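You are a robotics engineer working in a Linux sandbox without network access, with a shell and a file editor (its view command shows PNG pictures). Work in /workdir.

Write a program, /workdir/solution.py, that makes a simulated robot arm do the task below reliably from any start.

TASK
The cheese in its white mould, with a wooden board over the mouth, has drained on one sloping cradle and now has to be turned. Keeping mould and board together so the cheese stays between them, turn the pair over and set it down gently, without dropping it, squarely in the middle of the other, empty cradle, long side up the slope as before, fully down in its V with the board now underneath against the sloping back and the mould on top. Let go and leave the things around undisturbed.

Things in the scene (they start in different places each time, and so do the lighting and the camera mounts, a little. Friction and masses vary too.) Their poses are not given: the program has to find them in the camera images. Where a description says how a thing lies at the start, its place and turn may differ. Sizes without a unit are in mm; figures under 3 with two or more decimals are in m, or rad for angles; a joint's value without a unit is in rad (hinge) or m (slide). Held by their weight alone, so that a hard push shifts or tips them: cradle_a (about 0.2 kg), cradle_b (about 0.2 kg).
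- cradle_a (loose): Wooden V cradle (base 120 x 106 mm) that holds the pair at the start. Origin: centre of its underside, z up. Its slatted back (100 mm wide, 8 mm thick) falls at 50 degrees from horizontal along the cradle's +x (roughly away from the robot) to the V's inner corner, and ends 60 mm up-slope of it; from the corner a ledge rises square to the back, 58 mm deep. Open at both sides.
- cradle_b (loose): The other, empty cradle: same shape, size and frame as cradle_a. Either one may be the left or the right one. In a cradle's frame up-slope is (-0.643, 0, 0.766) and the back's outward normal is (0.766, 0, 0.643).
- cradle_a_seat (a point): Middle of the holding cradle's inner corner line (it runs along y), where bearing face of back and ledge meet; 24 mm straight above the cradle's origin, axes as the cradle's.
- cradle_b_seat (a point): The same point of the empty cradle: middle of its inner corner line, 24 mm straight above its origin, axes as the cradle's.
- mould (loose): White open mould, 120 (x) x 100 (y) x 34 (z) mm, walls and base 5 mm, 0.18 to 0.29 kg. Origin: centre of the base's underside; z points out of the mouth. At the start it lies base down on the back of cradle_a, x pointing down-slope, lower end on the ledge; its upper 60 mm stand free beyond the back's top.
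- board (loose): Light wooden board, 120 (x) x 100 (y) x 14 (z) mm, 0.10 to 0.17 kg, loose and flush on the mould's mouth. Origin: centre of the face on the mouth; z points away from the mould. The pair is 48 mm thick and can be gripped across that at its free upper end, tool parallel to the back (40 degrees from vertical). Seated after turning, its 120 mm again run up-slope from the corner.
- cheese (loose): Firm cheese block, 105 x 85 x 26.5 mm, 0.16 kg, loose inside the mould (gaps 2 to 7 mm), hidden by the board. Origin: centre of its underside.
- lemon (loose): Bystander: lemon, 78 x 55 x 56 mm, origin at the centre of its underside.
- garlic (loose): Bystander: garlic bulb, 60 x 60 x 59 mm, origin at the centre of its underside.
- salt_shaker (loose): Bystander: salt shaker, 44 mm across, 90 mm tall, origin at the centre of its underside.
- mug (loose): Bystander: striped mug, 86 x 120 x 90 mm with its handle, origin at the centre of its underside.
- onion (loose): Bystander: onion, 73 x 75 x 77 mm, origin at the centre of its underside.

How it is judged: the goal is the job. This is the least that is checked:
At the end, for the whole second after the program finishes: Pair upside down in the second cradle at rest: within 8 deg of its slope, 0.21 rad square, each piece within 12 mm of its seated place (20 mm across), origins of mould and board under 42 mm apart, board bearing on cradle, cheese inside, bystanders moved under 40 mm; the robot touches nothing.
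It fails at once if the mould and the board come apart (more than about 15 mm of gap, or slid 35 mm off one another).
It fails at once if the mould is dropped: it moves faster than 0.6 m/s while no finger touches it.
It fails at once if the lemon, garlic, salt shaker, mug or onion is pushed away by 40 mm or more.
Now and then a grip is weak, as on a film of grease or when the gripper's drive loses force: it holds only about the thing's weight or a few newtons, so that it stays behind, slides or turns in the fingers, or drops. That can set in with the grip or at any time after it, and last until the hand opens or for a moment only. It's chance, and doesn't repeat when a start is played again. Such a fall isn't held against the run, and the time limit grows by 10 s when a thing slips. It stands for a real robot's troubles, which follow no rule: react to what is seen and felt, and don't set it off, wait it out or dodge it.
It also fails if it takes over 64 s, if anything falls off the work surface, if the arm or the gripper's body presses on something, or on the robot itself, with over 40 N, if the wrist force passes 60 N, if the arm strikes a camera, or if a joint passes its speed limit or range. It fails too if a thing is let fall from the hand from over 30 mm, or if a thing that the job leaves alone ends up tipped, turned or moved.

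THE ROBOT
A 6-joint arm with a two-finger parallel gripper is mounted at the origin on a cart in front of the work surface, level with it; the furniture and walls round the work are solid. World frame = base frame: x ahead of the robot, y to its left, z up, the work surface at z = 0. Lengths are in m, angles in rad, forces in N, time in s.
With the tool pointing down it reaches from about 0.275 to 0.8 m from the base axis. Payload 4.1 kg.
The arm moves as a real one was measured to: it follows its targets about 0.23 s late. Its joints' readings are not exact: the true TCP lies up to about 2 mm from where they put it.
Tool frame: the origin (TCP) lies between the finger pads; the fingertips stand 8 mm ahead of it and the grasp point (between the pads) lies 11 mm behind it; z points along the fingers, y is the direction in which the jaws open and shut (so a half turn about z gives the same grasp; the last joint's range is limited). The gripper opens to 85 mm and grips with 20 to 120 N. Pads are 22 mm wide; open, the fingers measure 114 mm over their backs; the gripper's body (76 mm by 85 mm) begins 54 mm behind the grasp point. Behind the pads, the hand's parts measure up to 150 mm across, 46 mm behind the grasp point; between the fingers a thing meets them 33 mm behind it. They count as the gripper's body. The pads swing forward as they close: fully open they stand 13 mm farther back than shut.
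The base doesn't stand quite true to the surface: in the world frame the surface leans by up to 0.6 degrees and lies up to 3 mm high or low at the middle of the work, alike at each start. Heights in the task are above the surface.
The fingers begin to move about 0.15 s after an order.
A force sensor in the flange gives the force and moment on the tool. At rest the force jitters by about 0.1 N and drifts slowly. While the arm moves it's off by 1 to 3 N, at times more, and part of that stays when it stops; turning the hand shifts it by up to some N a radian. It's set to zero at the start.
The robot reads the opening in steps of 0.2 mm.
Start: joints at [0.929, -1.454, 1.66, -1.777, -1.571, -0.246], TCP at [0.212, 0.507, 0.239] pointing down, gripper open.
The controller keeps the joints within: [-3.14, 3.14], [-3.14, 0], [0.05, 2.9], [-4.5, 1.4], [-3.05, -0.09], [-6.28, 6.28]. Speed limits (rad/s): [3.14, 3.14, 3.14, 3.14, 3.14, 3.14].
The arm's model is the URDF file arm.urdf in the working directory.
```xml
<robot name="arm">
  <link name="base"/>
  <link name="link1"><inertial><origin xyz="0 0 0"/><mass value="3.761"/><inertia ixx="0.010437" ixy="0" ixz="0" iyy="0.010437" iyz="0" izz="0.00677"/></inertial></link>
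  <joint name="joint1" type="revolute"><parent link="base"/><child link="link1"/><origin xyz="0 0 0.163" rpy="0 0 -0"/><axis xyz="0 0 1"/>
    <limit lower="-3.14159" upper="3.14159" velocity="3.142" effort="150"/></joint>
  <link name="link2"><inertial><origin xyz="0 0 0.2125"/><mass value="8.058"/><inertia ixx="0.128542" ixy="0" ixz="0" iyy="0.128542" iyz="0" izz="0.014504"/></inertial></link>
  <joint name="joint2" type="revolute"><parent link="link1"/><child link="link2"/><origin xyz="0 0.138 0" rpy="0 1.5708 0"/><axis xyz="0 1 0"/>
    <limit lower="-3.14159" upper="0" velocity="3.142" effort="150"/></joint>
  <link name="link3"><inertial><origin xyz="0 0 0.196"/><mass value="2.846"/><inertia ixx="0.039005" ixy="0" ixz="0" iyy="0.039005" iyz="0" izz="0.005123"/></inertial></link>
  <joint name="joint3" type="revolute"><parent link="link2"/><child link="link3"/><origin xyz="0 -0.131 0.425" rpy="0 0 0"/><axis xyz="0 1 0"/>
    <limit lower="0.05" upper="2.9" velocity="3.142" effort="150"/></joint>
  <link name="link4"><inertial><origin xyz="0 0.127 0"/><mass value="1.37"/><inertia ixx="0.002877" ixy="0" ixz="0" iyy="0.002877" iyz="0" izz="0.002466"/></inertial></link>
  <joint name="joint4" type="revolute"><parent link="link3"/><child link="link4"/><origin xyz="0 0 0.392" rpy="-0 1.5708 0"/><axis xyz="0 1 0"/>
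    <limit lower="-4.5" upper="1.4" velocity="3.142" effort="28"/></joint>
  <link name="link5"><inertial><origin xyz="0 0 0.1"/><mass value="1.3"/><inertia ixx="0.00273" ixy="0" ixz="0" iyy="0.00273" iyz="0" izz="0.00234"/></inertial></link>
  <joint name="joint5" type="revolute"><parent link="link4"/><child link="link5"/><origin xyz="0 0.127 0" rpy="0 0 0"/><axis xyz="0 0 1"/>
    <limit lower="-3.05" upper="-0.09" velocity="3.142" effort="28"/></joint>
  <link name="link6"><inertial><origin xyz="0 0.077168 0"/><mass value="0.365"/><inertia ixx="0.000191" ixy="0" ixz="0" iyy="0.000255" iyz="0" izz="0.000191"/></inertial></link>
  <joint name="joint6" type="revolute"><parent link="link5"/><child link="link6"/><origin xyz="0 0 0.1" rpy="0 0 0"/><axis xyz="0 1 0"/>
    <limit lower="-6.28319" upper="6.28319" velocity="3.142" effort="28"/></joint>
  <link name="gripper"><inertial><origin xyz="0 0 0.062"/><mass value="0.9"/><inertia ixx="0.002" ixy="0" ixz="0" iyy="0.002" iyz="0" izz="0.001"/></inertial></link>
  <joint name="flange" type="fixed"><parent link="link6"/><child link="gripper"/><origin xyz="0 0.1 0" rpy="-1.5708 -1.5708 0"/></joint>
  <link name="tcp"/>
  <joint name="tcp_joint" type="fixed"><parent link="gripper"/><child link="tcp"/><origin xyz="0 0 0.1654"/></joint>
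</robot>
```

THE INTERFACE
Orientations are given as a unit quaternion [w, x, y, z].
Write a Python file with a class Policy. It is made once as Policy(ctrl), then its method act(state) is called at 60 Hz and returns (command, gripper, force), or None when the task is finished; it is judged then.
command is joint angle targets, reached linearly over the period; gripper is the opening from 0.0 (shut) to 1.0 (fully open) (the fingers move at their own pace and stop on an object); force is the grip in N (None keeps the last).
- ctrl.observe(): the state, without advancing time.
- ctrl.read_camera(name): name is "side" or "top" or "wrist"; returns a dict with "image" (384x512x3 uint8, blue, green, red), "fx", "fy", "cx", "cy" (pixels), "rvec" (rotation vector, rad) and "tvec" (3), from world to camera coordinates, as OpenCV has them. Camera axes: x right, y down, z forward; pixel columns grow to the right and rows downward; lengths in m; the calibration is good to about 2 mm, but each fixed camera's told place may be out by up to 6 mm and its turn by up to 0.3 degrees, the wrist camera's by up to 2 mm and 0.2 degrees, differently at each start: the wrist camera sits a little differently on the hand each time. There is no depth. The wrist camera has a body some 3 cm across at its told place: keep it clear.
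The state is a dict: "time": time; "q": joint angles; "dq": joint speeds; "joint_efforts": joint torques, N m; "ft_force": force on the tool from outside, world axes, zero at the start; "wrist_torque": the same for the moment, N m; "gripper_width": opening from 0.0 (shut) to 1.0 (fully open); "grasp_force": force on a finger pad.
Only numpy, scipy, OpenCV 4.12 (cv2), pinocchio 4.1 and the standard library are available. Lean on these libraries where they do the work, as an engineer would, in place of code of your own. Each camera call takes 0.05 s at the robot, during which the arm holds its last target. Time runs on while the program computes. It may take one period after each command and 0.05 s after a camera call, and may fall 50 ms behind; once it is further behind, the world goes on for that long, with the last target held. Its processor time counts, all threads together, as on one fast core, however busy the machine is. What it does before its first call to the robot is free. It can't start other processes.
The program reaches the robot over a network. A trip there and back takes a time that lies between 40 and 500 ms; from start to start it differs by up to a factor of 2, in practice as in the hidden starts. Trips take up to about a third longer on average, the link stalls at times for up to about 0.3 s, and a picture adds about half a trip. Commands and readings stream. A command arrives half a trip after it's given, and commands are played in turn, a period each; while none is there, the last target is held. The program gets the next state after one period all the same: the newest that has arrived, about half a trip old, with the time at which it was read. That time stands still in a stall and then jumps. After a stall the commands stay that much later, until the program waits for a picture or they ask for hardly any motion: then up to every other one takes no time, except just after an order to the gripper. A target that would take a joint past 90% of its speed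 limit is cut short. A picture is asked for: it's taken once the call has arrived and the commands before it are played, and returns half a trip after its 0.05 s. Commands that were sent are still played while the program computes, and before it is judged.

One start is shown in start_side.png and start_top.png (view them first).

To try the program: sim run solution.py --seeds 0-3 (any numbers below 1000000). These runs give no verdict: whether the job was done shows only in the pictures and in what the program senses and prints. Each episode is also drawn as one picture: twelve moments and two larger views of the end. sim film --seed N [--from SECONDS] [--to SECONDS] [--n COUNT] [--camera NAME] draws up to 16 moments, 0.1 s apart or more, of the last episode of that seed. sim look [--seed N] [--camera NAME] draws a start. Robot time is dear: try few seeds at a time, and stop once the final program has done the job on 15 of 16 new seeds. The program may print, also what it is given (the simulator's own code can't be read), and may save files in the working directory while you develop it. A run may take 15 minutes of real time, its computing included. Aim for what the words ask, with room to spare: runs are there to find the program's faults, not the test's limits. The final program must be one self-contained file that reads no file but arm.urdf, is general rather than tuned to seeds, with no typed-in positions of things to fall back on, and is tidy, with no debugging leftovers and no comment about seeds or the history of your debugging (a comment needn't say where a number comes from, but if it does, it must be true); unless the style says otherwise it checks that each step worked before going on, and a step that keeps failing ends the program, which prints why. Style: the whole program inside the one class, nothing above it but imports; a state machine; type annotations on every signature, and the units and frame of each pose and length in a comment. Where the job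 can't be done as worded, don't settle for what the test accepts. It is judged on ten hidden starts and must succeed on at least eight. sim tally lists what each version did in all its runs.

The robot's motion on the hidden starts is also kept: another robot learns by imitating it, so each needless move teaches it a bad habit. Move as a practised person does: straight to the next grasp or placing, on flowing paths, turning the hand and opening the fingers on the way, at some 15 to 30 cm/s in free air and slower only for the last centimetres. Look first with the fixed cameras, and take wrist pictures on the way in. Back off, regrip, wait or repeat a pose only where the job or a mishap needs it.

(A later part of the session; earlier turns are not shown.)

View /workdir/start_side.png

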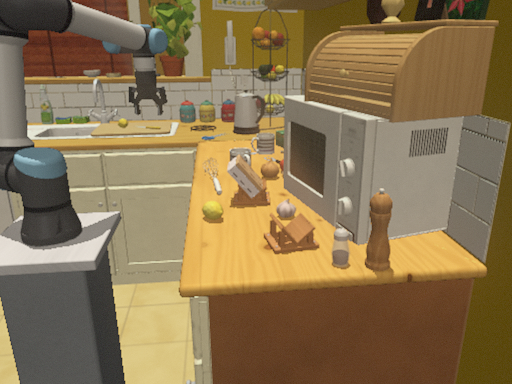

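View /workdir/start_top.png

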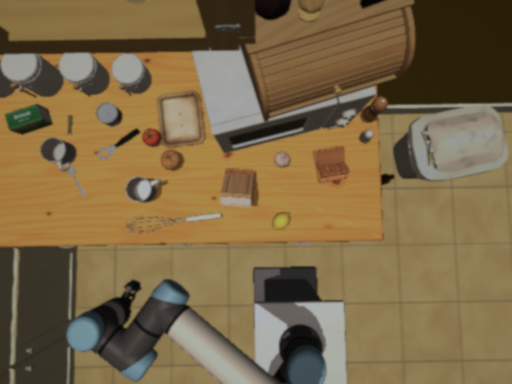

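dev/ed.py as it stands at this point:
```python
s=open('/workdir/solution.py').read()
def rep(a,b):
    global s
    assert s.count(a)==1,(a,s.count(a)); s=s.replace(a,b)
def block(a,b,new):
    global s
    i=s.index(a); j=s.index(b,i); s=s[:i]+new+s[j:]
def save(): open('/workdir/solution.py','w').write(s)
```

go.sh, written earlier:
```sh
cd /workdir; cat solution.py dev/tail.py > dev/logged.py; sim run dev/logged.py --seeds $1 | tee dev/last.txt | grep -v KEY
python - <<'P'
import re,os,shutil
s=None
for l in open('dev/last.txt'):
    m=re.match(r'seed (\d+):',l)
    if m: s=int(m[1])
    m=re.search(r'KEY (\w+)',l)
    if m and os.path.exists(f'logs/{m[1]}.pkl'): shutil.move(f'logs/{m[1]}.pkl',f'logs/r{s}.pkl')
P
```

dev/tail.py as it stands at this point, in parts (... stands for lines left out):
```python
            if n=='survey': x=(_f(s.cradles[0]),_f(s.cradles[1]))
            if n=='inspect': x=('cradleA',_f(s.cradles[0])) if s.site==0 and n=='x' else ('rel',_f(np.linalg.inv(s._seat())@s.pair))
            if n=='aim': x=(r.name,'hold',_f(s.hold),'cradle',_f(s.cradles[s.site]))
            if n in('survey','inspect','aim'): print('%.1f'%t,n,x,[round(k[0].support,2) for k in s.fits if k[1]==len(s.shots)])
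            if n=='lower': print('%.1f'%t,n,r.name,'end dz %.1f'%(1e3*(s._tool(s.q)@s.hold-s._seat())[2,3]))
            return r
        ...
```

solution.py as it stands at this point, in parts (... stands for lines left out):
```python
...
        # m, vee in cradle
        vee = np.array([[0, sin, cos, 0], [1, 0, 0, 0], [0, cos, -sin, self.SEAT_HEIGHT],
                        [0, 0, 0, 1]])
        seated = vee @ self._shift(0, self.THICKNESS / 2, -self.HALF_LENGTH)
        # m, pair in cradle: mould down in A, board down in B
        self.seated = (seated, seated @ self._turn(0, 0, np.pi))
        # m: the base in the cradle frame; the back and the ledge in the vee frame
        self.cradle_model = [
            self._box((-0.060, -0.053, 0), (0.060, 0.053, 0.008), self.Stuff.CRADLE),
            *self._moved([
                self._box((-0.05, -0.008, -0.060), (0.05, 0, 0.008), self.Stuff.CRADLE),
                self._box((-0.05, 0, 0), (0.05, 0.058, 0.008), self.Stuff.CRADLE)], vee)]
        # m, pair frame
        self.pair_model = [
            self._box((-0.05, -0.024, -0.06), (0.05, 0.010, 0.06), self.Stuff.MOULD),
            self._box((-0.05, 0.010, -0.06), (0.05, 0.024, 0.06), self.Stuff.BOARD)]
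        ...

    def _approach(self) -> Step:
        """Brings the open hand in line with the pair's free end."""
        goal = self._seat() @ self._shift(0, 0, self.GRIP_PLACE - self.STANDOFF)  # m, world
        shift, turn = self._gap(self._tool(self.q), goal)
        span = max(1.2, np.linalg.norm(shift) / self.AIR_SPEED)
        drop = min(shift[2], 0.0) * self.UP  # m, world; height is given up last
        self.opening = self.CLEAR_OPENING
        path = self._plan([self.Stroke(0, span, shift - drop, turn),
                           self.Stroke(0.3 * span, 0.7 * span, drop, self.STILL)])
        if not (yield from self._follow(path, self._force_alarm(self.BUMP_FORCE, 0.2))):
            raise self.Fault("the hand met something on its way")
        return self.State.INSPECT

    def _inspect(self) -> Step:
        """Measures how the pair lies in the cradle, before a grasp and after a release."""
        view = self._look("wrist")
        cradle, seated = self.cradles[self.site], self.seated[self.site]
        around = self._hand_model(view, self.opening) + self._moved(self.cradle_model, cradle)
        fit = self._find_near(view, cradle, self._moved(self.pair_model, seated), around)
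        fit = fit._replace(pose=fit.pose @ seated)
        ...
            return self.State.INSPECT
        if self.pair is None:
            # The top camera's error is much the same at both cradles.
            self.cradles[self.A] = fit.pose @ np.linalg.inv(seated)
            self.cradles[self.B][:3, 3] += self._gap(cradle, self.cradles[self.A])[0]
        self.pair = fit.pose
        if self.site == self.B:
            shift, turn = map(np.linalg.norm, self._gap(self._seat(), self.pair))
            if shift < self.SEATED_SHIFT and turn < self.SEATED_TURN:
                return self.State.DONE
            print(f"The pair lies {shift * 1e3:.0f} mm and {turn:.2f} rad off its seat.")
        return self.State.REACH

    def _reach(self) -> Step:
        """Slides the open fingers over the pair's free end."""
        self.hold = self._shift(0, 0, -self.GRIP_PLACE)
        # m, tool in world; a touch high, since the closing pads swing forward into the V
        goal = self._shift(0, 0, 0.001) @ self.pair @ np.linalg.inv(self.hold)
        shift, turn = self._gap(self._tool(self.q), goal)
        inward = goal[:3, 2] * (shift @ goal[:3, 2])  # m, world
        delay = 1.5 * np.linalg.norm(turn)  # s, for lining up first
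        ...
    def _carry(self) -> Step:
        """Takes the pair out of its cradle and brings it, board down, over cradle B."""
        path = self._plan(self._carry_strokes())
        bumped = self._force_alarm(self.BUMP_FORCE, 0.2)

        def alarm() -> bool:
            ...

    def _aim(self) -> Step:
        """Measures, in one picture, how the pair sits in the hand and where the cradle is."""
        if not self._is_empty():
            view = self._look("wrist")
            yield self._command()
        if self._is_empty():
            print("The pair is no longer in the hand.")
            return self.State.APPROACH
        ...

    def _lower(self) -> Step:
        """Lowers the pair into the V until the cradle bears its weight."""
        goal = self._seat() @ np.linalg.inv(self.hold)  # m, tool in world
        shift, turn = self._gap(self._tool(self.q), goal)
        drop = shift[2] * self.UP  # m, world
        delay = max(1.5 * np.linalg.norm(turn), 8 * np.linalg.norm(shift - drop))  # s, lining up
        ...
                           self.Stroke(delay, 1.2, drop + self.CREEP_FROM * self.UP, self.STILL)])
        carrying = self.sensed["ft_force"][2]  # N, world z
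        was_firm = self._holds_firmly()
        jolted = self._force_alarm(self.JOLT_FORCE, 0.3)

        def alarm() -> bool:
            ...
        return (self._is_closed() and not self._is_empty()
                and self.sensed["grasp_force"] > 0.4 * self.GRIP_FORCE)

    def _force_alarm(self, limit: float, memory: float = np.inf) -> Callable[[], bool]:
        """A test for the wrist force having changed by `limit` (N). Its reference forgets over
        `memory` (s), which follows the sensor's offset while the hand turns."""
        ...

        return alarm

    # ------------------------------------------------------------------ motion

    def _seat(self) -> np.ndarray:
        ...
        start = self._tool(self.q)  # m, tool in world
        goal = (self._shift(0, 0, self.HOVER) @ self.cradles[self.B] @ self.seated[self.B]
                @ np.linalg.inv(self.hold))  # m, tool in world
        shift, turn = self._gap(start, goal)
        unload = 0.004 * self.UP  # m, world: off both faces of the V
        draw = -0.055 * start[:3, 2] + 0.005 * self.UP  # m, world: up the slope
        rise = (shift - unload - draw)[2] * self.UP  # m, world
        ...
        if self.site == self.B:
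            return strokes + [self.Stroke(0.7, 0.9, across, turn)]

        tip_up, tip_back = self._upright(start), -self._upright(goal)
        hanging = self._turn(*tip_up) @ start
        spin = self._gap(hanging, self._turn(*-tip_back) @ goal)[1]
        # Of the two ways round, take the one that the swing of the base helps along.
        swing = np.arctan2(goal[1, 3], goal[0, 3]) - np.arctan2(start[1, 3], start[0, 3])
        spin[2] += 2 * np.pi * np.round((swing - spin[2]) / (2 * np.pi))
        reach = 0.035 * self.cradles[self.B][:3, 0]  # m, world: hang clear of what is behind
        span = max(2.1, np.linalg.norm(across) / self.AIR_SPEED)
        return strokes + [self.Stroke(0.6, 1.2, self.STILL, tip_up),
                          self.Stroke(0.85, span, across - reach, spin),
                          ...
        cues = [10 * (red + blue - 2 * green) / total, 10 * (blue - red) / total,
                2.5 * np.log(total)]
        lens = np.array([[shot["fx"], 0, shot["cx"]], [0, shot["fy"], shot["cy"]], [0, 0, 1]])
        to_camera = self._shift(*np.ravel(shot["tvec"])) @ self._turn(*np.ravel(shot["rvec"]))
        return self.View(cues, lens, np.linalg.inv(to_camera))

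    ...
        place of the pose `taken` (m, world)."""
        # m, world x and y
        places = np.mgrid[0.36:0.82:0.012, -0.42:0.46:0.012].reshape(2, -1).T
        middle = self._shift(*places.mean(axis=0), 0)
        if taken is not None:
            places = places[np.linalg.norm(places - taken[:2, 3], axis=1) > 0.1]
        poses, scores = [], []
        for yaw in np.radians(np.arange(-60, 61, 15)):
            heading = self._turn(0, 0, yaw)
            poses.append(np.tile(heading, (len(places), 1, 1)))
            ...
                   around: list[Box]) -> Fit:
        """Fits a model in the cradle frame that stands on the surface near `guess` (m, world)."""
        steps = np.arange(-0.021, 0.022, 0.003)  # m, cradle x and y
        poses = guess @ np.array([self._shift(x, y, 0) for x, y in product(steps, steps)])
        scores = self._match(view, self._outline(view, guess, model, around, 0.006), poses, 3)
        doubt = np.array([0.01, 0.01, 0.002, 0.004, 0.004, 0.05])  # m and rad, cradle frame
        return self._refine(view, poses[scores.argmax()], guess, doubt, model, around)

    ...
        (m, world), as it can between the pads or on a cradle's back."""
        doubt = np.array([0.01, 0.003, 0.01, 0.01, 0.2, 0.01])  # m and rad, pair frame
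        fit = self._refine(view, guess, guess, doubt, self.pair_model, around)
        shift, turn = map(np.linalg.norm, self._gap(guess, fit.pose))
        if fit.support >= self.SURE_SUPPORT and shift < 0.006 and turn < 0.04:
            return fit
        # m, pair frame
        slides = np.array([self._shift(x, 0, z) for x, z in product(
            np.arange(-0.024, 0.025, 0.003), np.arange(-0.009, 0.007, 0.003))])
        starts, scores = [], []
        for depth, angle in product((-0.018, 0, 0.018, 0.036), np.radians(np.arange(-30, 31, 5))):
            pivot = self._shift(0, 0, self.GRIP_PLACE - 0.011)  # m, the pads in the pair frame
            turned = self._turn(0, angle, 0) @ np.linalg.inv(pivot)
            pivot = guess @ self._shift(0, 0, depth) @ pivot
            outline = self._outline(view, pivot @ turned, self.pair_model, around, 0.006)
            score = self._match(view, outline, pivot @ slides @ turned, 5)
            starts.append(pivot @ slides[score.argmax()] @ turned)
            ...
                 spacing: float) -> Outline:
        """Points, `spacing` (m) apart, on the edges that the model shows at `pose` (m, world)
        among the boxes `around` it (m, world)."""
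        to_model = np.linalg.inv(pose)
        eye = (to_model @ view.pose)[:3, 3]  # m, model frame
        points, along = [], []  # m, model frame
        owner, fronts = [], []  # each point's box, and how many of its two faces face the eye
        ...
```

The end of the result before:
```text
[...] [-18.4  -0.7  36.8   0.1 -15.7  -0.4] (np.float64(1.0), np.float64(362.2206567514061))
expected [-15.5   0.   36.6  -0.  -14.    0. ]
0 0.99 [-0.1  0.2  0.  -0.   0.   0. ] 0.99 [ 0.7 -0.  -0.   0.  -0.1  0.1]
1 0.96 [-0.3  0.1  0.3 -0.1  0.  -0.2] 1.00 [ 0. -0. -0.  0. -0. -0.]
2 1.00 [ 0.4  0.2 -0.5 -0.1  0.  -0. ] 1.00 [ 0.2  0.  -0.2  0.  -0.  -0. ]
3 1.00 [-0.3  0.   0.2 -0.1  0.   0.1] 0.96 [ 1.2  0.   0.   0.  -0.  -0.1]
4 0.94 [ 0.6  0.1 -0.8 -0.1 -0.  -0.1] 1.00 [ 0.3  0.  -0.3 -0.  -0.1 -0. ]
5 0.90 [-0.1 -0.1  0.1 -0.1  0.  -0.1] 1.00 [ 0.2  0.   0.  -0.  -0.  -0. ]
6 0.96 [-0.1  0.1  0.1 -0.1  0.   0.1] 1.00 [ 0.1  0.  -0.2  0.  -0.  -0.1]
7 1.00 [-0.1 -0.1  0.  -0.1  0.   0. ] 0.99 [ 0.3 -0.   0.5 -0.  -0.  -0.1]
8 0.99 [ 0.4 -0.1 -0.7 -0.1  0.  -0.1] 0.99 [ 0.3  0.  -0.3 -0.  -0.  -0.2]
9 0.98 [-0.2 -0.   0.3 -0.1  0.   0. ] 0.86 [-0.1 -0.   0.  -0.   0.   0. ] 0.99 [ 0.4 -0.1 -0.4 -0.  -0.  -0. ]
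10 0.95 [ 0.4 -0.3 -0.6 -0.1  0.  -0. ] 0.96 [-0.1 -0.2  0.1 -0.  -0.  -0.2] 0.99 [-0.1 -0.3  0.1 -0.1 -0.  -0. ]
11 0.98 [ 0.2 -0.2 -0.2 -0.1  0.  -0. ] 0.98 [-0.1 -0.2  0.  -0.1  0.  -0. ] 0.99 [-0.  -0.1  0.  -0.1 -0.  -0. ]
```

```bash
cd /workdir; sed -i 's/\[round(k\[0\].support,2) for k in s.fits if k\[1\]==len(s.shots)\]/[round(float(k[0].support),2) for k in s.fits if k[1]==len(s.shots)]/' dev/tail.py; bash dev/go.sh 12 "('loosen','carry',110,3,.0495/.085)"; bash dev/go.sh 13 "('loosen','lower',30,4,.0495/.085)"; python dev/plot.py st 12 13
```

View /workdir/pics/a.png

```text
seed 12: ran (16.7 s, 0.58 s of it while the program computed)
  peaks (forces smoothed over 0.04 s; joint_speed as a share of its limit): {'wrist_N': 11.23, 'joint_speed': 0.54}
  printed:
    0.0 survey ([630.2, -152.7, 0.0, -0.0, -0.0, -8.1], [560.9, 247.0, -0.0, 0.0, 0.0, -15.8]) [0.89, 1.0]
    4.8 inspect ('rel', [-0.0, 0.0, 0.0, 0.0, 0.0, 0.0]) [0.97]
    10.0 aim ('LOWER', 'hold', [-0.6, 0.4, 39.4, 0.0, -0.2, -0.1], 'cradle', [558.5, 241.3, 0.4, -0.0, -0.0, -15.1]) [0.44, 0.95, 0.43, 0.35, 0.26, 0.95, 0.32, 0.34, 0.95, 0.95, 0.38, 0.89]
    10.4 lower RELEASE end dz -3.7
    14.7 inspect ('rel', [-0.1, 0.7, 2.0, 0.0, 0.2, 0.1]) [0.97]
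    Done: the pair lies turned over in the other cradle.
seed 12 drawn, picture: /workdir/pics/film_32_12.png
1 run
seed 13: ran (18.17 s, 0.33 s of it while the program computed)
  peaks (forces smoothed over 0.04 s; joint_speed as a share of its limit): {'wrist_N': 11.91, 'joint_speed': 0.55}
  printed:
    0.0 survey ([512.8, -55.6, 0.0, 0.0, 0.0, -2.2], [568.5, 169.0, -0.0, 0.0, 0.0, -20.4]) [0.89, 0.97]
    4.3 inspect ('rel', [0.0, 0.0, 0.0, 0.0, -0.0, 0.0]) [0.98]
    9.7 aim ('LOWER', 'hold', [-0.7, 1.2, 24.7, 0.2, -0.4, -0.1], 'cradle', [561.6, 168.5, 1.1, -0.0, -0.0, -19.8]) [0.93, 0.87]
    The pair may have shifted in the hand.
    10.3 lower AIM end dz 8.5
    11.4 aim ('LOWER', 'hold', [-0.6, 1.1, 29.9, 0.0, -0.3, 0.1], 'cradle', [561.6, 168.5, 1.1, -0.0, -0.0, -19.8]) [0.93]
    11.9 lower RELEASE end dz -5.2
    16.1 inspect ('rel', [-0.2, 2.5, 0.7, 0.0, 0.1, 0.0]) [0.95]
    Done: the pair lies turned over in the other cradle.
seed 13 drawn, picture: /workdir/pics/film_33_13.png
1 run
```

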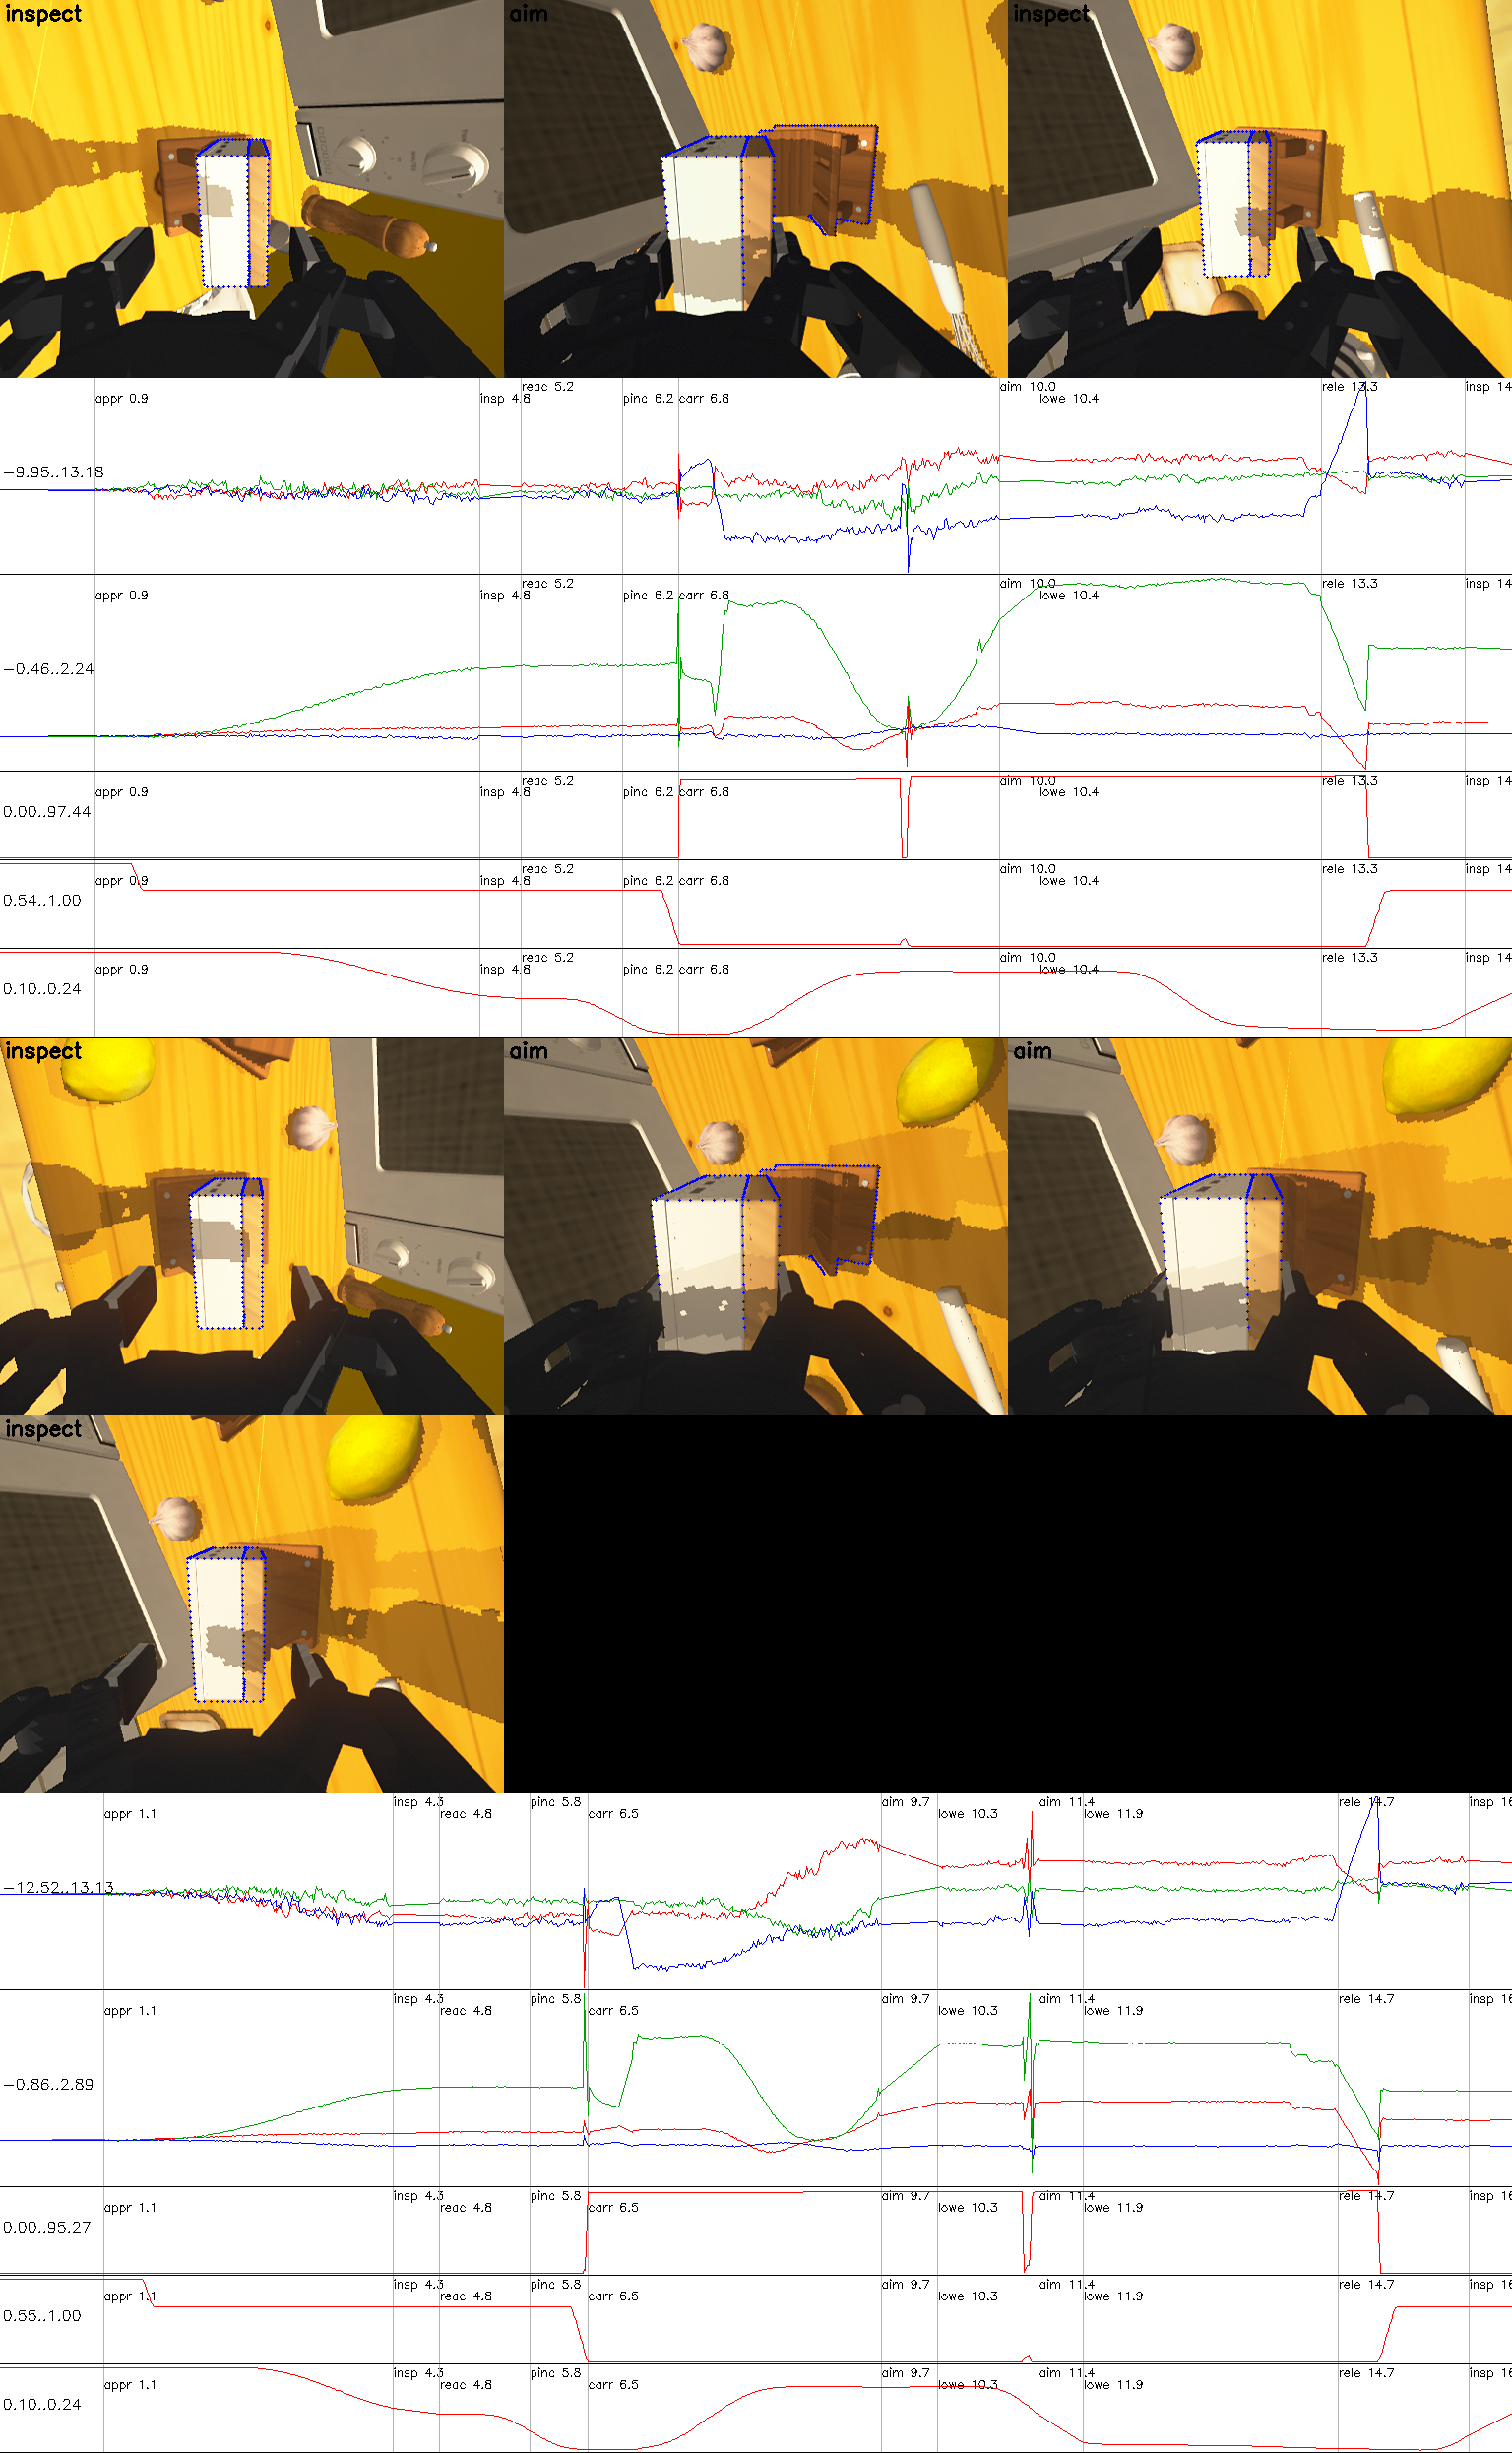

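```bash
cd /workdir/dev; python - <<'E'
from ed import *
rep("self.cradles[self.B][:3, 3] += self._gap(cradle, self.cradles[self.A])[0]","self.cradles[self.B][:2, 3] += (self.cradles[self.A] - cradle)[:2, 3]")
rep("[0.01, 0.01, 0.002, 0.004,","[0.01, 0.01, 0.003, 0.004,")
block("    def _force_alarm(","    # ------------------------------------------------------------------ motion",'''    def _force_alarm(self, limit: float, memory: float = np.inf,
                     lasting: float = 0.0) -> Callable[[], bool]:
        """A test, to be made every period, for the wrist force having changed by `limit` (N)
        for longer than `lasting` (s). Its reference forgets over `memory` (s), so as to follow
        the sensor's offset while the hand turns."""
        rest = np.array(self.sensed["ft_force"], dtype=float)  # N, world
        exceeded = 0.0  # s

        def alarm() -> bool:
            nonlocal rest, exceeded
            change = self.sensed["ft_force"] - rest  # N, world
            rest += change * self.PERIOD / memory
            exceeded = exceeded + self.PERIOD if np.linalg.norm(change) > limit else 0.0
            return exceeded > lasting

        return alarm

''')
rep("bumped = self._force_alarm(self.BUMP_FORCE, 0.2)","bumped = self._force_alarm(self.BUMP_FORCE, memory=0.2, lasting=0.08)")
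rep("self._force_alarm(self.BUMP_FORCE, 0.2)","self._force_alarm(self.BUMP_FORCE, memory=0.2)")
rep("self._force_alarm(self.JOLT_FORCE, 0.3)","self._force_alarm(self.JOLT_FORCE, memory=0.3)")
rep("""        if not self._is_empty():
            view = self._look("wrist")
            yield self._command()
""","""        view = self._look("wrist")
        yield self._command()
""")
rep("""            if shift < self.SEATED_SHIFT and turn < self.SEATED_TURN:
                return self.State.DONE
            print(f"The pair lies {shift * 1e3:.0f} mm and {turn:.2f} rad off its seat.")
""","""            print(f"The pair lies {shift * 1e3:.1f} mm and {turn:.3f} rad from its seated place.")
            if shift < self.SEATED_SHIFT and turn < self.SEATED_TURN:
                return self.State.DONE
""")
rep("        cradle, seated = self.cradles[self.site], self.seated[self.site]\n","        cradle = self.cradles[self.site]  # m, in world\n        seated = self.seated[self.site]  # m, pair in cradle\n")
rep("        shift, turn = self._gap(self._tool(self.q), goal)\n        span = max(1.2, np.linalg.norm(shift) / self.AIR_SPEED)","        shift, turn = self._gap(self._tool(self.q), goal)\n        span = max(1.2, np.linalg.norm(shift) / self.AIR_SPEED)  # s")
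rep("        hanging = self._turn(*tip_up) @ start\n        spin = self._gap(hanging, self._turn(*-tip_back) @ goal)[1]\n","        # rad, world axes: the turn about the vertical between the two upright attitudes\n        spin = self._gap(self._turn(*tip_up) @ start, self._turn(*-tip_back) @ goal)[1]\n")
rep("-self._upright(goal)\n","-self._upright(goal)  # rad, world axes\n")
rep("span = max(2.1, np.linalg.norm(across) / self.AIR_SPEED)","span = max(2.1, np.linalg.norm(across) / self.AIR_SPEED)  # s")
rep("        seated = vee @ self._shift(0, self.THICKNESS / 2, -self.HALF_LENGTH)\n        # m, pair in cradle: mould down in A, board down in B\n","        # m, pair in cradle: mould down in A, board down in B\n        seated = vee @ self._shift(0, self.THICKNESS / 2, -self.HALF_LENGTH)\n")
rep("        middle = self._shift(*places.mean(axis=0), 0)\n","        middle = self._shift(*places.mean(axis=0), 0)  # m, world\n")
rep("        poses, scores = [], []\n","        poses, scores = [], []  # m, cradle in world\n")
rep("        starts, scores = [], []\n","        starts, scores = [], []  # m, pair in world\n")
rep("""            pivot = self._shift(0, 0, self.GRIP_PLACE - 0.011)  # m, the pads in the pair frame
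            turned = self._turn(0, angle, 0) @ np.linalg.inv(pivot)
            pivot = guess @ self._shift(0, 0, depth) @ pivot
""","""            pivot = guess @ self._shift(0, 0, pads + depth)  # m, world
            turned = self._turn(0, angle, 0) @ self._shift(0, 0, -pads)  # m, pair in pivot
""")
rep("        # m, pair frame\n        slides =","        pads = self.GRIP_PLACE - 0.011  # m, pair z\n        # m, pair frame\n        slides =")
rep("""        to_camera = self._shift""","""        # m, world in camera
        to_camera = self._shift""")
rep("            self.cradles[self.A] = fit","            self.cradles[self.A] = fit")
rep("    Frames:\n","    Lengths written out in a call are along the axes of the pose that they are applied to.\n    Frames:\n") if False else None
rep("        goal = self._seat() @ self._shift(0, 0, self.GRIP_PLACE - self.STANDOFF)  # m, world\n","        # m, tool in world\n        goal = self._seat() @ self._shift(0, 0, self.GRIP_PLACE - self.STANDOFF)\n")
s2=None
import ed
ed.s=ed.s.replace("shift, turn = self._gap(self._tool(self.q), goal)\n","shift, turn = self._gap(self._tool(self.q), goal)  # m and rad, world\n").replace("shift, turn = self._gap(start, goal)\n","shift, turn = self._gap(start, goal)  # m and rad, world\n")
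ed.s=ed.s.replace("self.pair))\n","self.pair))  # m, rad\n").replace("self._gap(guess, fit.pose))\n","self._gap(guess, fit.pose))  # m, rad\n")
ed.s=ed.s.replace("        self.hold = self._shift(0, 0, -self.GRIP_PLACE)\n","        self.hold = self._shift(0, 0, -self.GRIP_PLACE)  # m, pair in tool\n")
ed.s=ed.s.replace("for x, y in product(steps, steps)])\n","for x, y in product(steps, steps)])\n").replace("        poses = guess @ np.array(","        # m, cradle in world\n        poses = guess @ np.array(").replace("to_model = np.linalg.inv(pose)\n","to_model = np.linalg.inv(pose)  # m, world in model\n")
save()
E
cd ..; awk 'length>100{print FILENAME": "FNR}' solution.py; sed -n 1,480p solution.py; python dev/paths.py | grep -c ERR
```

```text
from collections.abc import Callable, Generator, Sequence
from enum import Enum, IntEnum, auto
from itertools import product
from typing import Any, NamedTuple

import cv2
import numpy as np
import pinocchio as pin
from scipy.interpolate import CubicSpline


class Policy:
    """Turns a cheese mould and its board over, from one V cradle into the other.

    The top camera finds both cradles and a wrist picture pins down the pair. The hand pinches
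    the pair's free end, draws it out, spins it half a turn while it hangs upright, aims it
    with a second wrist picture, and lowers it until the wrist feels the V.

    Lengths are in m, angles in rad, forces in N and times in s. A pose is a 4x4 matrix.
    Frames:
      world   the robot's base, z up.
      tool    origin at the TCP, z along the fingers, y across the jaws.
      cradle  origin under the middle of the base, z up, the back falling along +x.
      vee     origin at the seat, x along the corner, y out of the back, z down the slope.
      pair    origin at its centre, x across, y from mould to board, z to its lower end.
    """

    class State(Enum):
        SURVEY = auto()
        APPROACH = auto()
        INSPECT = auto()
        REACH = auto()
        PINCH = auto()
        CARRY = auto()
        AIM = auto()
        LOWER = auto()
        RELEASE = auto()
        DONE = auto()

    class Stuff(IntEnum):
        """What a box is made of; where two meet in a picture, the later one owns the edge."""
        NOTHING = auto()
        CRADLE = auto()
        BOARD = auto()
        MOULD = auto()
        HAND = auto()

    class Cue(IntEnum):
        """The image in which an edge shows. Redness and paleness are blind to shadows."""
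        REDNESS = 0  # falls from a cradle outwards
        PALENESS = 1  # falls from the mould or the board outwards
        BRIGHTNESS = 2  # changes either way between the pair's faces, or from pair to hand

    class Fault(Exception):
        """The job can't go on."""

    class Box(NamedTuple):
        pose: np.ndarray  # m, of its centre, in the frame of the model it belongs to
        half: np.ndarray  # m, half sizes along its own axes
        stuff: int

    class View(NamedTuple):
        cues: list[np.ndarray]  # one image for each Cue, scaled so that a step of 1 is plain
        lens: np.ndarray  # px, camera matrix
        pose: np.ndarray  # m, camera in world

    class Outline(NamedTuple):
        points: np.ndarray  # m, model frame
        outward: np.ndarray  # m, model frame, one pixel away from the model at each point
        length: np.ndarray  # px of outline that each point stands for
        cue: np.ndarray  # the Cue of each point

    class Fit(NamedTuple):
        pose: np.ndarray  # m, model in world
        support: float = 0.0  # share of the outline that lies on an edge of the picture
        evidence: float = 0.0  # px of outline that do so, less those that don't

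    class Stroke(NamedTuple):
        """A smooth move of the tool; strokes that overlap in time add up to one flowing path."""
        begin: float  # s
        span: float  # s
        shift: np.ndarray  # m, world
        turn: np.ndarray  # rad, rotation vector about the TCP, world axes

    Command = tuple[np.ndarray, float, float]
    Motion = Generator[Command, None, bool]
    Step = Generator[Command, None, State]

    A, B = 0, 1  # the loaded cradle and the empty one
    PERIOD = 1 / 60  # s
    UP = np.array([0.0, 0.0, 1.0])  # world
    STILL = np.zeros(3)  # no shift, or no turn
    BRAKE_TIME = 0.15  # s
    JOINT_SPEED = 2.4  # rad/s
    AIR_SPEED = 0.19  # m/s, mean over a long stroke

    SLOPE = np.radians(50.0)  # of a cradle's back, from horizontal
    SEAT_HEIGHT = 0.024  # m, cradle z
    THICKNESS = 0.048  # m, pair y
    HALF_LENGTH = 0.060  # m, pair z

    FULL_OPENING = 0.085  # m, tool y
    CLEAR_OPENING = 0.072  # m, tool y, for passing over the pair's end
    GRIP_FORCE = 90.0  # N
    GRIP_PLACE = -0.022  # m, pair z of the TCP
    STANDOFF = 0.080  # m, back from the grasp along tool z, where the pair is inspected
    HOVER = 0.105  # m, world z above the seated place; clears the tallest bystander
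    CREEP_FROM = 0.0025  # m, world z above the seated place
    CREEP_TO = -0.008  # m, world z above the seated place
    CREEP_SPEED = 0.005  # m/s
    TOUCH_FORCE = 3.0  # N
    JOLT_FORCE = 6.0  # N
    BUMP_FORCE = 20.0  # N
    PUT_BACK_TIME = 1.4  # s into the carry, until which the way back is the shorter one

    MIN_SUPPORT = 0.6  # below this a fit is rejected
    SURE_SUPPORT = 0.85  # from this on no other fit is looked for
    SEATED_SHIFT = 0.007  # m, pair from its seated place
    SEATED_TURN = 0.07  # rad
    TRIES = 5  # entries into any one state

    def __init__(self, ctrl: Any) -> None:
        self.ctrl = ctrl
        self.arm = pin.buildModelFromUrdf("arm.urdf")
        self.arm_data = self.arm.createData()
        self.tcp = self.arm.getFrameId("tcp")

        sin, cos = np.sin(self.SLOPE), np.cos(self.SLOPE)
        # m, vee in cradle
        vee = np.array([[0, sin, cos, 0], [1, 0, 0, 0], [0, cos, -sin, self.SEAT_HEIGHT],
                        [0, 0, 0, 1]])
        # m, pair in cradle: mould down in A, board down in B
        seated = vee @ self._shift(0, self.THICKNESS / 2, -self.HALF_LENGTH)
        self.seated = (seated, seated @ self._turn(0, 0, np.pi))
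        # m: the base in the cradle frame; the back and the ledge in the vee frame
        self.cradle_model = [
            self._box((-0.060, -0.053, 0), (0.060, 0.053, 0.008), self.Stuff.CRADLE),
            *self._moved([
                self._box((-0.05, -0.008, -0.060), (0.05, 0, 0.008), self.Stuff.CRADLE),
                self._box((-0.05, 0, 0), (0.05, 0.058, 0.008), self.Stuff.CRADLE)], vee)]
        # m, pair frame
        self.pair_model = [
            self._box((-0.05, -0.024, -0.06), (0.05, 0.010, 0.06), self.Stuff.MOULD),
            self._box((-0.05, 0.010, -0.06), (0.05, 0.024, 0.06), self.Stuff.BOARD)]

        self.cradles = [np.eye(4), np.eye(4)]  # m, cradles in world, set by the survey
        self.site = self.A  # the cradle the hand is working at
        self.pair: np.ndarray | None = None  # m, pair in world, as last seen lying
        self.hold = np.eye(4)  # m, pair in tool
        self.mount = np.eye(4)  # m, wrist camera in tool
        self.opening = self.FULL_OPENING  # m, ordered of the jaws
        self.sensed: dict[str, Any] = ctrl.observe()
        self.q = np.array(self.sensed["q"])  # rad, last joint targets
        self.clock = 0.0  # s along the path last played
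        self.machine = self._run()

    def act(self, state: dict[str, Any]) -> Command | None:
        self.sensed = state
        return next(self.machine, None)

    # ------------------------------------------------------------------ state machine

    def _run(self) -> Generator[Command, None, None]:
        steps = {
            self.State.SURVEY: self._survey, self.State.APPROACH: self._approach,
            self.State.INSPECT: self._inspect, self.State.REACH: self._reach,
            self.State.PINCH: self._pinch, self.State.CARRY: self._carry,
            self.State.AIM: self._aim, self.State.LOWER: self._lower,
            self.State.RELEASE: self._release}
        entries = dict.fromkeys(steps, 0)
        state = self.State.SURVEY
        try:
            while state is not self.State.DONE:
                entries[state] += 1
                if entries[state] > self.TRIES:
                    raise self.Fault("the step keeps failing")
                state = yield from steps[state]()
            print("Done: the pair lies turned over in the other cradle.")
        except self.Fault as fault:
            print(f"Stopped in {state.name}: {fault}.")

    def _survey(self) -> Step:
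        """Finds both cradles from above."""
        self.mount = np.linalg.inv(self._tool(self.sensed["q"])) @ self._look("wrist").pose
        view = self._look("top")
        loaded_model = self.cradle_model + self._moved(self.pair_model, self.seated[self.A])
        loaded = self._find_on_surface(view, loaded_model, None)
        empty = self._find_on_surface(view, self.cradle_model, loaded.pose)
        yield self._command()
        if min(loaded.support, empty.support) < self.MIN_SUPPORT:
            print("The two cradles were not both found.")
            return self.State.SURVEY
        self.cradles = [loaded.pose, empty.pose]
        return self.State.APPROACH

    def _approach(self) -> Step:
        """Brings the open hand in line with the pair's free end."""
        # m, tool in world
        goal = self._seat() @ self._shift(0, 0, self.GRIP_PLACE - self.STANDOFF)
        shift, turn = self._gap(self._tool(self.q), goal)  # m and rad, world
        span = max(1.2, np.linalg.norm(shift) / self.AIR_SPEED)  # s
        drop = min(shift[2], 0.0) * self.UP  # m, world; height is given up last
        self.opening = self.CLEAR_OPENING
        path = self._plan([self.Stroke(0, span, shift - drop, turn),
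                           self.Stroke(0.3 * span, 0.7 * span, drop, self.STILL)])
        if not (yield from self._follow(path, self._force_alarm(self.BUMP_FORCE, memory=0.2))):
            raise self.Fault("the hand met something on its way")
        return self.State.INSPECT

    def _inspect(self) -> Step:
        """Measures how the pair lies in the cradle, before a grasp and after a release."""
        view = self._look("wrist")
        cradle = self.cradles[self.site]  # m, in world
        seated = self.seated[self.site]  # m, pair in cradle
        around = self._hand_model(view, self.opening) + self._moved(self.cradle_model, cradle)
        fit = self._find_near(view, cradle, self._moved(self.pair_model, seated), around)
        fit = fit._replace(pose=fit.pose @ seated)
        if fit.support < self.SURE_SUPPORT:
            fit = self._best([fit, self._find_loose_pair(view, self._seat(), around)])
        yield self._command()
        if fit.support < self.MIN_SUPPORT:
            print("The pair is not seen in the cradle.")
            return self.State.INSPECT
        if self.pair is None:
            # The top camera's error is much the same at both cradles.
            self.cradles[self.A] = fit.pose @ np.linalg.inv(seated)
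            self.cradles[self.B][:2, 3] += (self.cradles[self.A] - cradle)[:2, 3]
        self.pair = fit.pose
        if self.site == self.B:
            shift, turn = map(np.linalg.norm, self._gap(self._seat(), self.pair))  # m, rad
            print(f"The pair lies {shift * 1e3:.1f} mm and {turn:.3f} rad from its seated place.")
            if shift < self.SEATED_SHIFT and turn < self.SEATED_TURN:
                return self.State.DONE
        return self.State.REACH

    def _reach(self) -> Step:
        """Slides the open fingers over the pair's free end."""
        self.hold = self._shift(0, 0, -self.GRIP_PLACE)  # m, pair in tool
        # m, tool in world; a touch high, since the closing pads swing forward into the V
        goal = self._shift(0, 0, 0.001) @ self.pair @ np.linalg.inv(self.hold)
        shift, turn = self._gap(self._tool(self.q), goal)  # m and rad, world
        inward = goal[:3, 2] * (shift @ goal[:3, 2])  # m, world
        delay = 1.5 * np.linalg.norm(turn)  # s, for lining up first
        path = self._plan([self.Stroke(0, 0.55 + delay, shift - inward, turn),
                           self.Stroke(delay, 1.0, inward, self.STILL)])
        if not (yield from self._follow(path, self._force_alarm(self.BUMP_FORCE / 2))):
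            print("The fingers met something on the way in.")
            return self.State.RELEASE
        return self.State.PINCH

    def _pinch(self) -> Step:
        """Clamps mould and board together."""
        self.opening = 0.0
        closed = yield from self._wait(self._is_closed, 1.5)
        if closed and (yield from self._wait(self._holds_firmly, 0.5)):
            return self.State.CARRY
        if not closed or self._is_empty():
            print("The fingers did not close on the pair.")
            return self.State.RELEASE
        print("The grip is weak: taking it again.")
        yield from self._open()
        return self.State.PINCH

    def _carry(self) -> Step:
        """Takes the pair out of its cradle and brings it, board down, over cradle B."""
        path = self._plan(self._carry_strokes())
        bumped = self._force_alarm(self.BUMP_FORCE, memory=0.2, lasting=0.08)

        def alarm() -> bool:
            # Early on, the wrist force jumps as the hand takes over the pair's weight.
            early, bump = self.clock < self.PUT_BACK_TIME, bumped()
            return not self._holds_firmly() if early else bump or self._is_empty()

        if (yield from self._follow(path, alarm)):
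            self.site = self.B
            return self.State.AIM
        if self.clock > self.PUT_BACK_TIME + self.BRAKE_TIME / 2 and not self._is_empty():
            raise self.Fault("the pair met something on its way")
        print("The grip failed on the way.")
        if self.clock > 0.75 * path.x[-1]:
            self.site = self.B
        return self.State.AIM

    def _aim(self) -> Step:
        """Measures, in one picture, how the pair sits in the hand and where the cradle is."""
        view = self._look("wrist")
        yield self._command()
        if self._is_empty():
            print("The pair is no longer in the hand.")
            return self.State.APPROACH
        tool = view.pose @ np.linalg.inv(self.mount)  # m, world, when the picture was taken
        hand = self._hand_model(view, self.THICKNESS)
        pair = self._find_loose_pair(view, tool @ self.hold, hand)
        if pair.support < self.MIN_SUPPORT:
            print("The pair is not made out in the hand.")
            return self.State.AIM
        self.hold = np.linalg.inv(tool) @ pair.pose
        # The pair hides cradle A, and cradle B once it is low; the earlier measure then stands.
        if self.site == self.B and (pair.pose - self._seat())[2, 3] > self.HOVER / 2:
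            cradle = self._find_near(view, self.cradles[self.B], self.cradle_model,
                                     hand + self._moved(self.pair_model, pair.pose))
            if cradle.support >= self.MIN_SUPPORT:
                self.cradles[self.B] = cradle.pose
        return self.State.LOWER

    def _lower(self) -> Step:
        """Lowers the pair into the V until the cradle bears its weight."""
        goal = self._seat() @ np.linalg.inv(self.hold)  # m, tool in world
        shift, turn = self._gap(self._tool(self.q), goal)  # m and rad, world
        drop = shift[2] * self.UP  # m, world
        delay = max(1.5 * np.linalg.norm(turn), 8 * np.linalg.norm(shift - drop))  # s, lining up
        path = self._plan([self.Stroke(0, 0.6 + delay, shift - drop, turn),
                           self.Stroke(delay, 1.2, drop + self.CREEP_FROM * self.UP, self.STILL)])
        carrying = self.sensed["ft_force"][2]  # N, world z
        was_firm = self._holds_firmly()
        jolted = self._force_alarm(self.JOLT_FORCE, memory=0.3)

        def alarm() -> bool:
            return jolted() or self._is_empty() or (was_firm and not self._holds_firmly())

        if not (yield from self._follow(path, alarm)):
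            print("The pair may have shifted in the hand.")
            return self.State.AIM
        pose = self._tool(self.q)  # m, tool in world
        while self.sensed["ft_force"][2] - carrying < self.TOUCH_FORCE:
            if pose[2, 3] < goal[2, 3] + self.CREEP_TO:
                print("The cradle was not felt, though the pair is down at its seat.")
                break
            pose[2, 3] -= self.CREEP_SPEED * self.PERIOD
            self.q = self._solve(pose, self.q)
            yield self._command()
        return self.State.RELEASE

    def _release(self) -> Step:
        """Opens the hand and draws it back along the fingers."""
        yield from self._open()
        back = -self.STANDOFF * self._tool(self.q)[:3, 2]  # m, world
        path = self._plan([self.Stroke(0, 0.9, back, self.STILL)])
        if not (yield from self._follow(path, self._force_alarm(1.5 * self.BUMP_FORCE))):
            raise self.Fault("the hand caught on something")
        return self.State.INSPECT

    # ------------------------------------------------------------------ sensing

    def _width(self) -> float:
        """The opening of the jaws (m)."""
        return self.sensed["gripper_width"] * self.FULL_OPENING

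    def _is_open(self) -> bool:
        return self._width() > self.THICKNESS + 0.008

    def _is_closed(self) -> bool:
        return self._width() < self.THICKNESS + 0.004

    def _is_empty(self) -> bool:
        return self._width() < self.THICKNESS - 0.008

    def _holds_firmly(self) -> bool:
        return (self._is_closed() and not self._is_empty()
                and self.sensed["grasp_force"] > 0.4 * self.GRIP_FORCE)

    def _force_alarm(self, limit: float, memory: float = np.inf,
                     lasting: float = 0.0) -> Callable[[], bool]:
        """A test, to be made every period, for the wrist force having changed by `limit` (N)
        for longer than `lasting` (s). Its reference forgets over `memory` (s), so as to follow
        the sensor's offset while the hand turns."""
        rest = np.array(self.sensed["ft_force"], dtype=float)  # N, world
        exceeded = 0.0  # s

        def alarm() -> bool:
            nonlocal rest, exceeded
            change = self.sensed["ft_force"] - rest  # N, world
            rest += change * self.PERIOD / memory
            exceeded = exceeded + self.PERIOD if np.linalg.norm(change) > limit else 0.0
            return exceeded > lasting

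        return alarm

    # ------------------------------------------------------------------ motion

    def _seat(self) -> np.ndarray:
        """The pair's pose (m, world) when seated in the cradle the hand is working at."""
        return self.cradles[self.site] @ self.seated[self.site]

    def _carry_strokes(self) -> list[Stroke]:
        """From the grasp to above cradle B. The half turn is made with the pair hanging
        upright, so that its weight does not twist it in the fingers."""
        start = self._tool(self.q)  # m, tool in world
        goal = (self._shift(0, 0, self.HOVER) @ self.cradles[self.B] @ self.seated[self.B]
                @ np.linalg.inv(self.hold))  # m, tool in world
        shift, turn = self._gap(start, goal)  # m and rad, world
        unload = 0.004 * self.UP  # m, world: off both faces of the V
        draw = -0.055 * start[:3, 2] + 0.005 * self.UP  # m, world: up the slope
        rise = (shift - unload - draw)[2] * self.UP  # m, world
        across = shift - unload - draw - rise  # m, world
        strokes = [self.Stroke(0, 0.3, unload, self.STILL), self.Stroke(0, 0.9, draw, self.STILL),
                   self.Stroke(0.42, 1.0, rise, self.STILL)]
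        if self.site == self.B:
            return strokes + [self.Stroke(0.7, 0.9, across, turn)]

        tip_up, tip_back = self._upright(start), -self._upright(goal)  # rad, world axes
        # rad, world axes: the turn about the vertical between the two upright attitudes
        spin = self._gap(self._turn(*tip_up) @ start, self._turn(*-tip_back) @ goal)[1]
        # Of the two ways round, take the one that the swing of the base helps along.
        swing = np.arctan2(goal[1, 3], goal[0, 3]) - np.arctan2(start[1, 3], start[0, 3])
        spin[2] += 2 * np.pi * np.round((swing - spin[2]) / (2 * np.pi))
        reach = 0.035 * self.cradles[self.B][:3, 0]  # m, world: hang clear of what is behind
        span = max(2.1, np.linalg.norm(across) / self.AIR_SPEED)  # s
        return strokes + [self.Stroke(0.6, 1.2, self.STILL, tip_up),
                          self.Stroke(0.85, span, across - reach, spin),
                          self.Stroke(span - 0.1, 1.2, reach, tip_back)]

    def _upright(self, tool: np.ndarray) -> np.ndarray:
        """The turn (rad, world axes) that points a tool pose (m, world) straight down."""
        axis = np.cross(tool[:3, 2], -self.UP)
        return axis / np.linalg.norm(axis) * np.arccos(-tool[2, 2])

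    def _plan(self, strokes: Sequence[Stroke]) -> CubicSpline:
        """Joint angles (rad) over time (s) along the strokes, slowed to the joints' speed."""
        start = self._tool(self.q)  # m, tool in world
        end = max(stroke.begin + stroke.span for stroke in strokes)
        times = np.linspace(0, end, int(end / 0.05) + 1)
        joints = [self.q]
        for time in times[1:]:
            pose = start.copy()  # m, tool in world
            for stroke in strokes:
                s = min(max((time - stroke.begin) / stroke.span, 0.0), 1.0)
                # A smooth step, blended with a cycloid for a softer start and end.
                done = (2 * s * s * (3 - 2 * s) + s - np.sin(2 * np.pi * s) / (2 * np.pi)) / 3
                pose[:3, 3] += done * stroke.shift
                pose[:3, :3] = pin.exp3(done * stroke.turn) @ pose[:3, :3]
            joints.append(self._solve(pose, joints[-1]))
        speed = np.abs(np.diff(joints, axis=0)).max() / times[1]  # rad/s
        return CubicSpline(times * max(1.0, speed / self.JOINT_SPEED), joints, bc_type="clamped")

    def _follow(self, path: CubicSpline, alarm: Callable[[], bool]) -> Motion:
        """Plays a path and tells whether it ran through; an alarm brakes it to a stop."""
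        self.clock, rate = 0.0, 1.0
        while self.clock < path.x[-1] and rate > 0:
            if rate < 1 or alarm():
                rate -= self.PERIOD / self.BRAKE_TIME
            self.clock = min(self.clock + max(rate, 0.0) * self.PERIOD, path.x[-1])
            self.q = path(self.clock)
            yield self._command()
        return rate == 1

    def _open(self) -> Generator[Command, None, None]:
        self.opening = self.CLEAR_OPENING
        if not (yield from self._wait(self._is_open, 2.0)):
            raise self.Fault("the hand does not open")

    def _wait(self, condition: Callable[[], bool], timeout: float) -> Motion:
        """Holds still until the condition is met; tells whether that was within `timeout` (s)."""
        for _ in range(int(timeout / self.PERIOD)):
            yield self._command()
            if condition():
                return True
        return False

    def _command(self) -> Command:
        return self.q.copy(), self.opening / self.FULL_OPENING, self.GRIP_FORCE

    def _tool(self, q: np.ndarray) -> np.ndarray:
        """The tool's pose (m, world) at joint angles q (rad)."""
        pin.framesForwardKinematics(self.arm, self.arm_data, np.asarray(q))
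        return self.arm_data.oMf[self.tcp].homogeneous.copy()

    def _solve(self, pose: np.ndarray, q: np.ndarray) -> np.ndarray:
        """The joint angles (rad) near q that put the tool at `pose` (m, world)."""
        for _ in range(20):
            error = pin.log6(np.linalg.inv(self._tool(q)) @ pose).vector
            if np.abs(error).max() < 1e-6:
                if (q > self.arm.lowerPositionLimit).all() and (
                        q < self.arm.upperPositionLimit).all():
                    return q
                break
            jacobian = pin.computeFrameJacobian(self.arm, self.arm_data, q, self.tcp)
            q = q + np.linalg.lstsq(jacobian, error, rcond=None)[0]
        raise self.Fault("the pose is out of the arm's reach")

0
```

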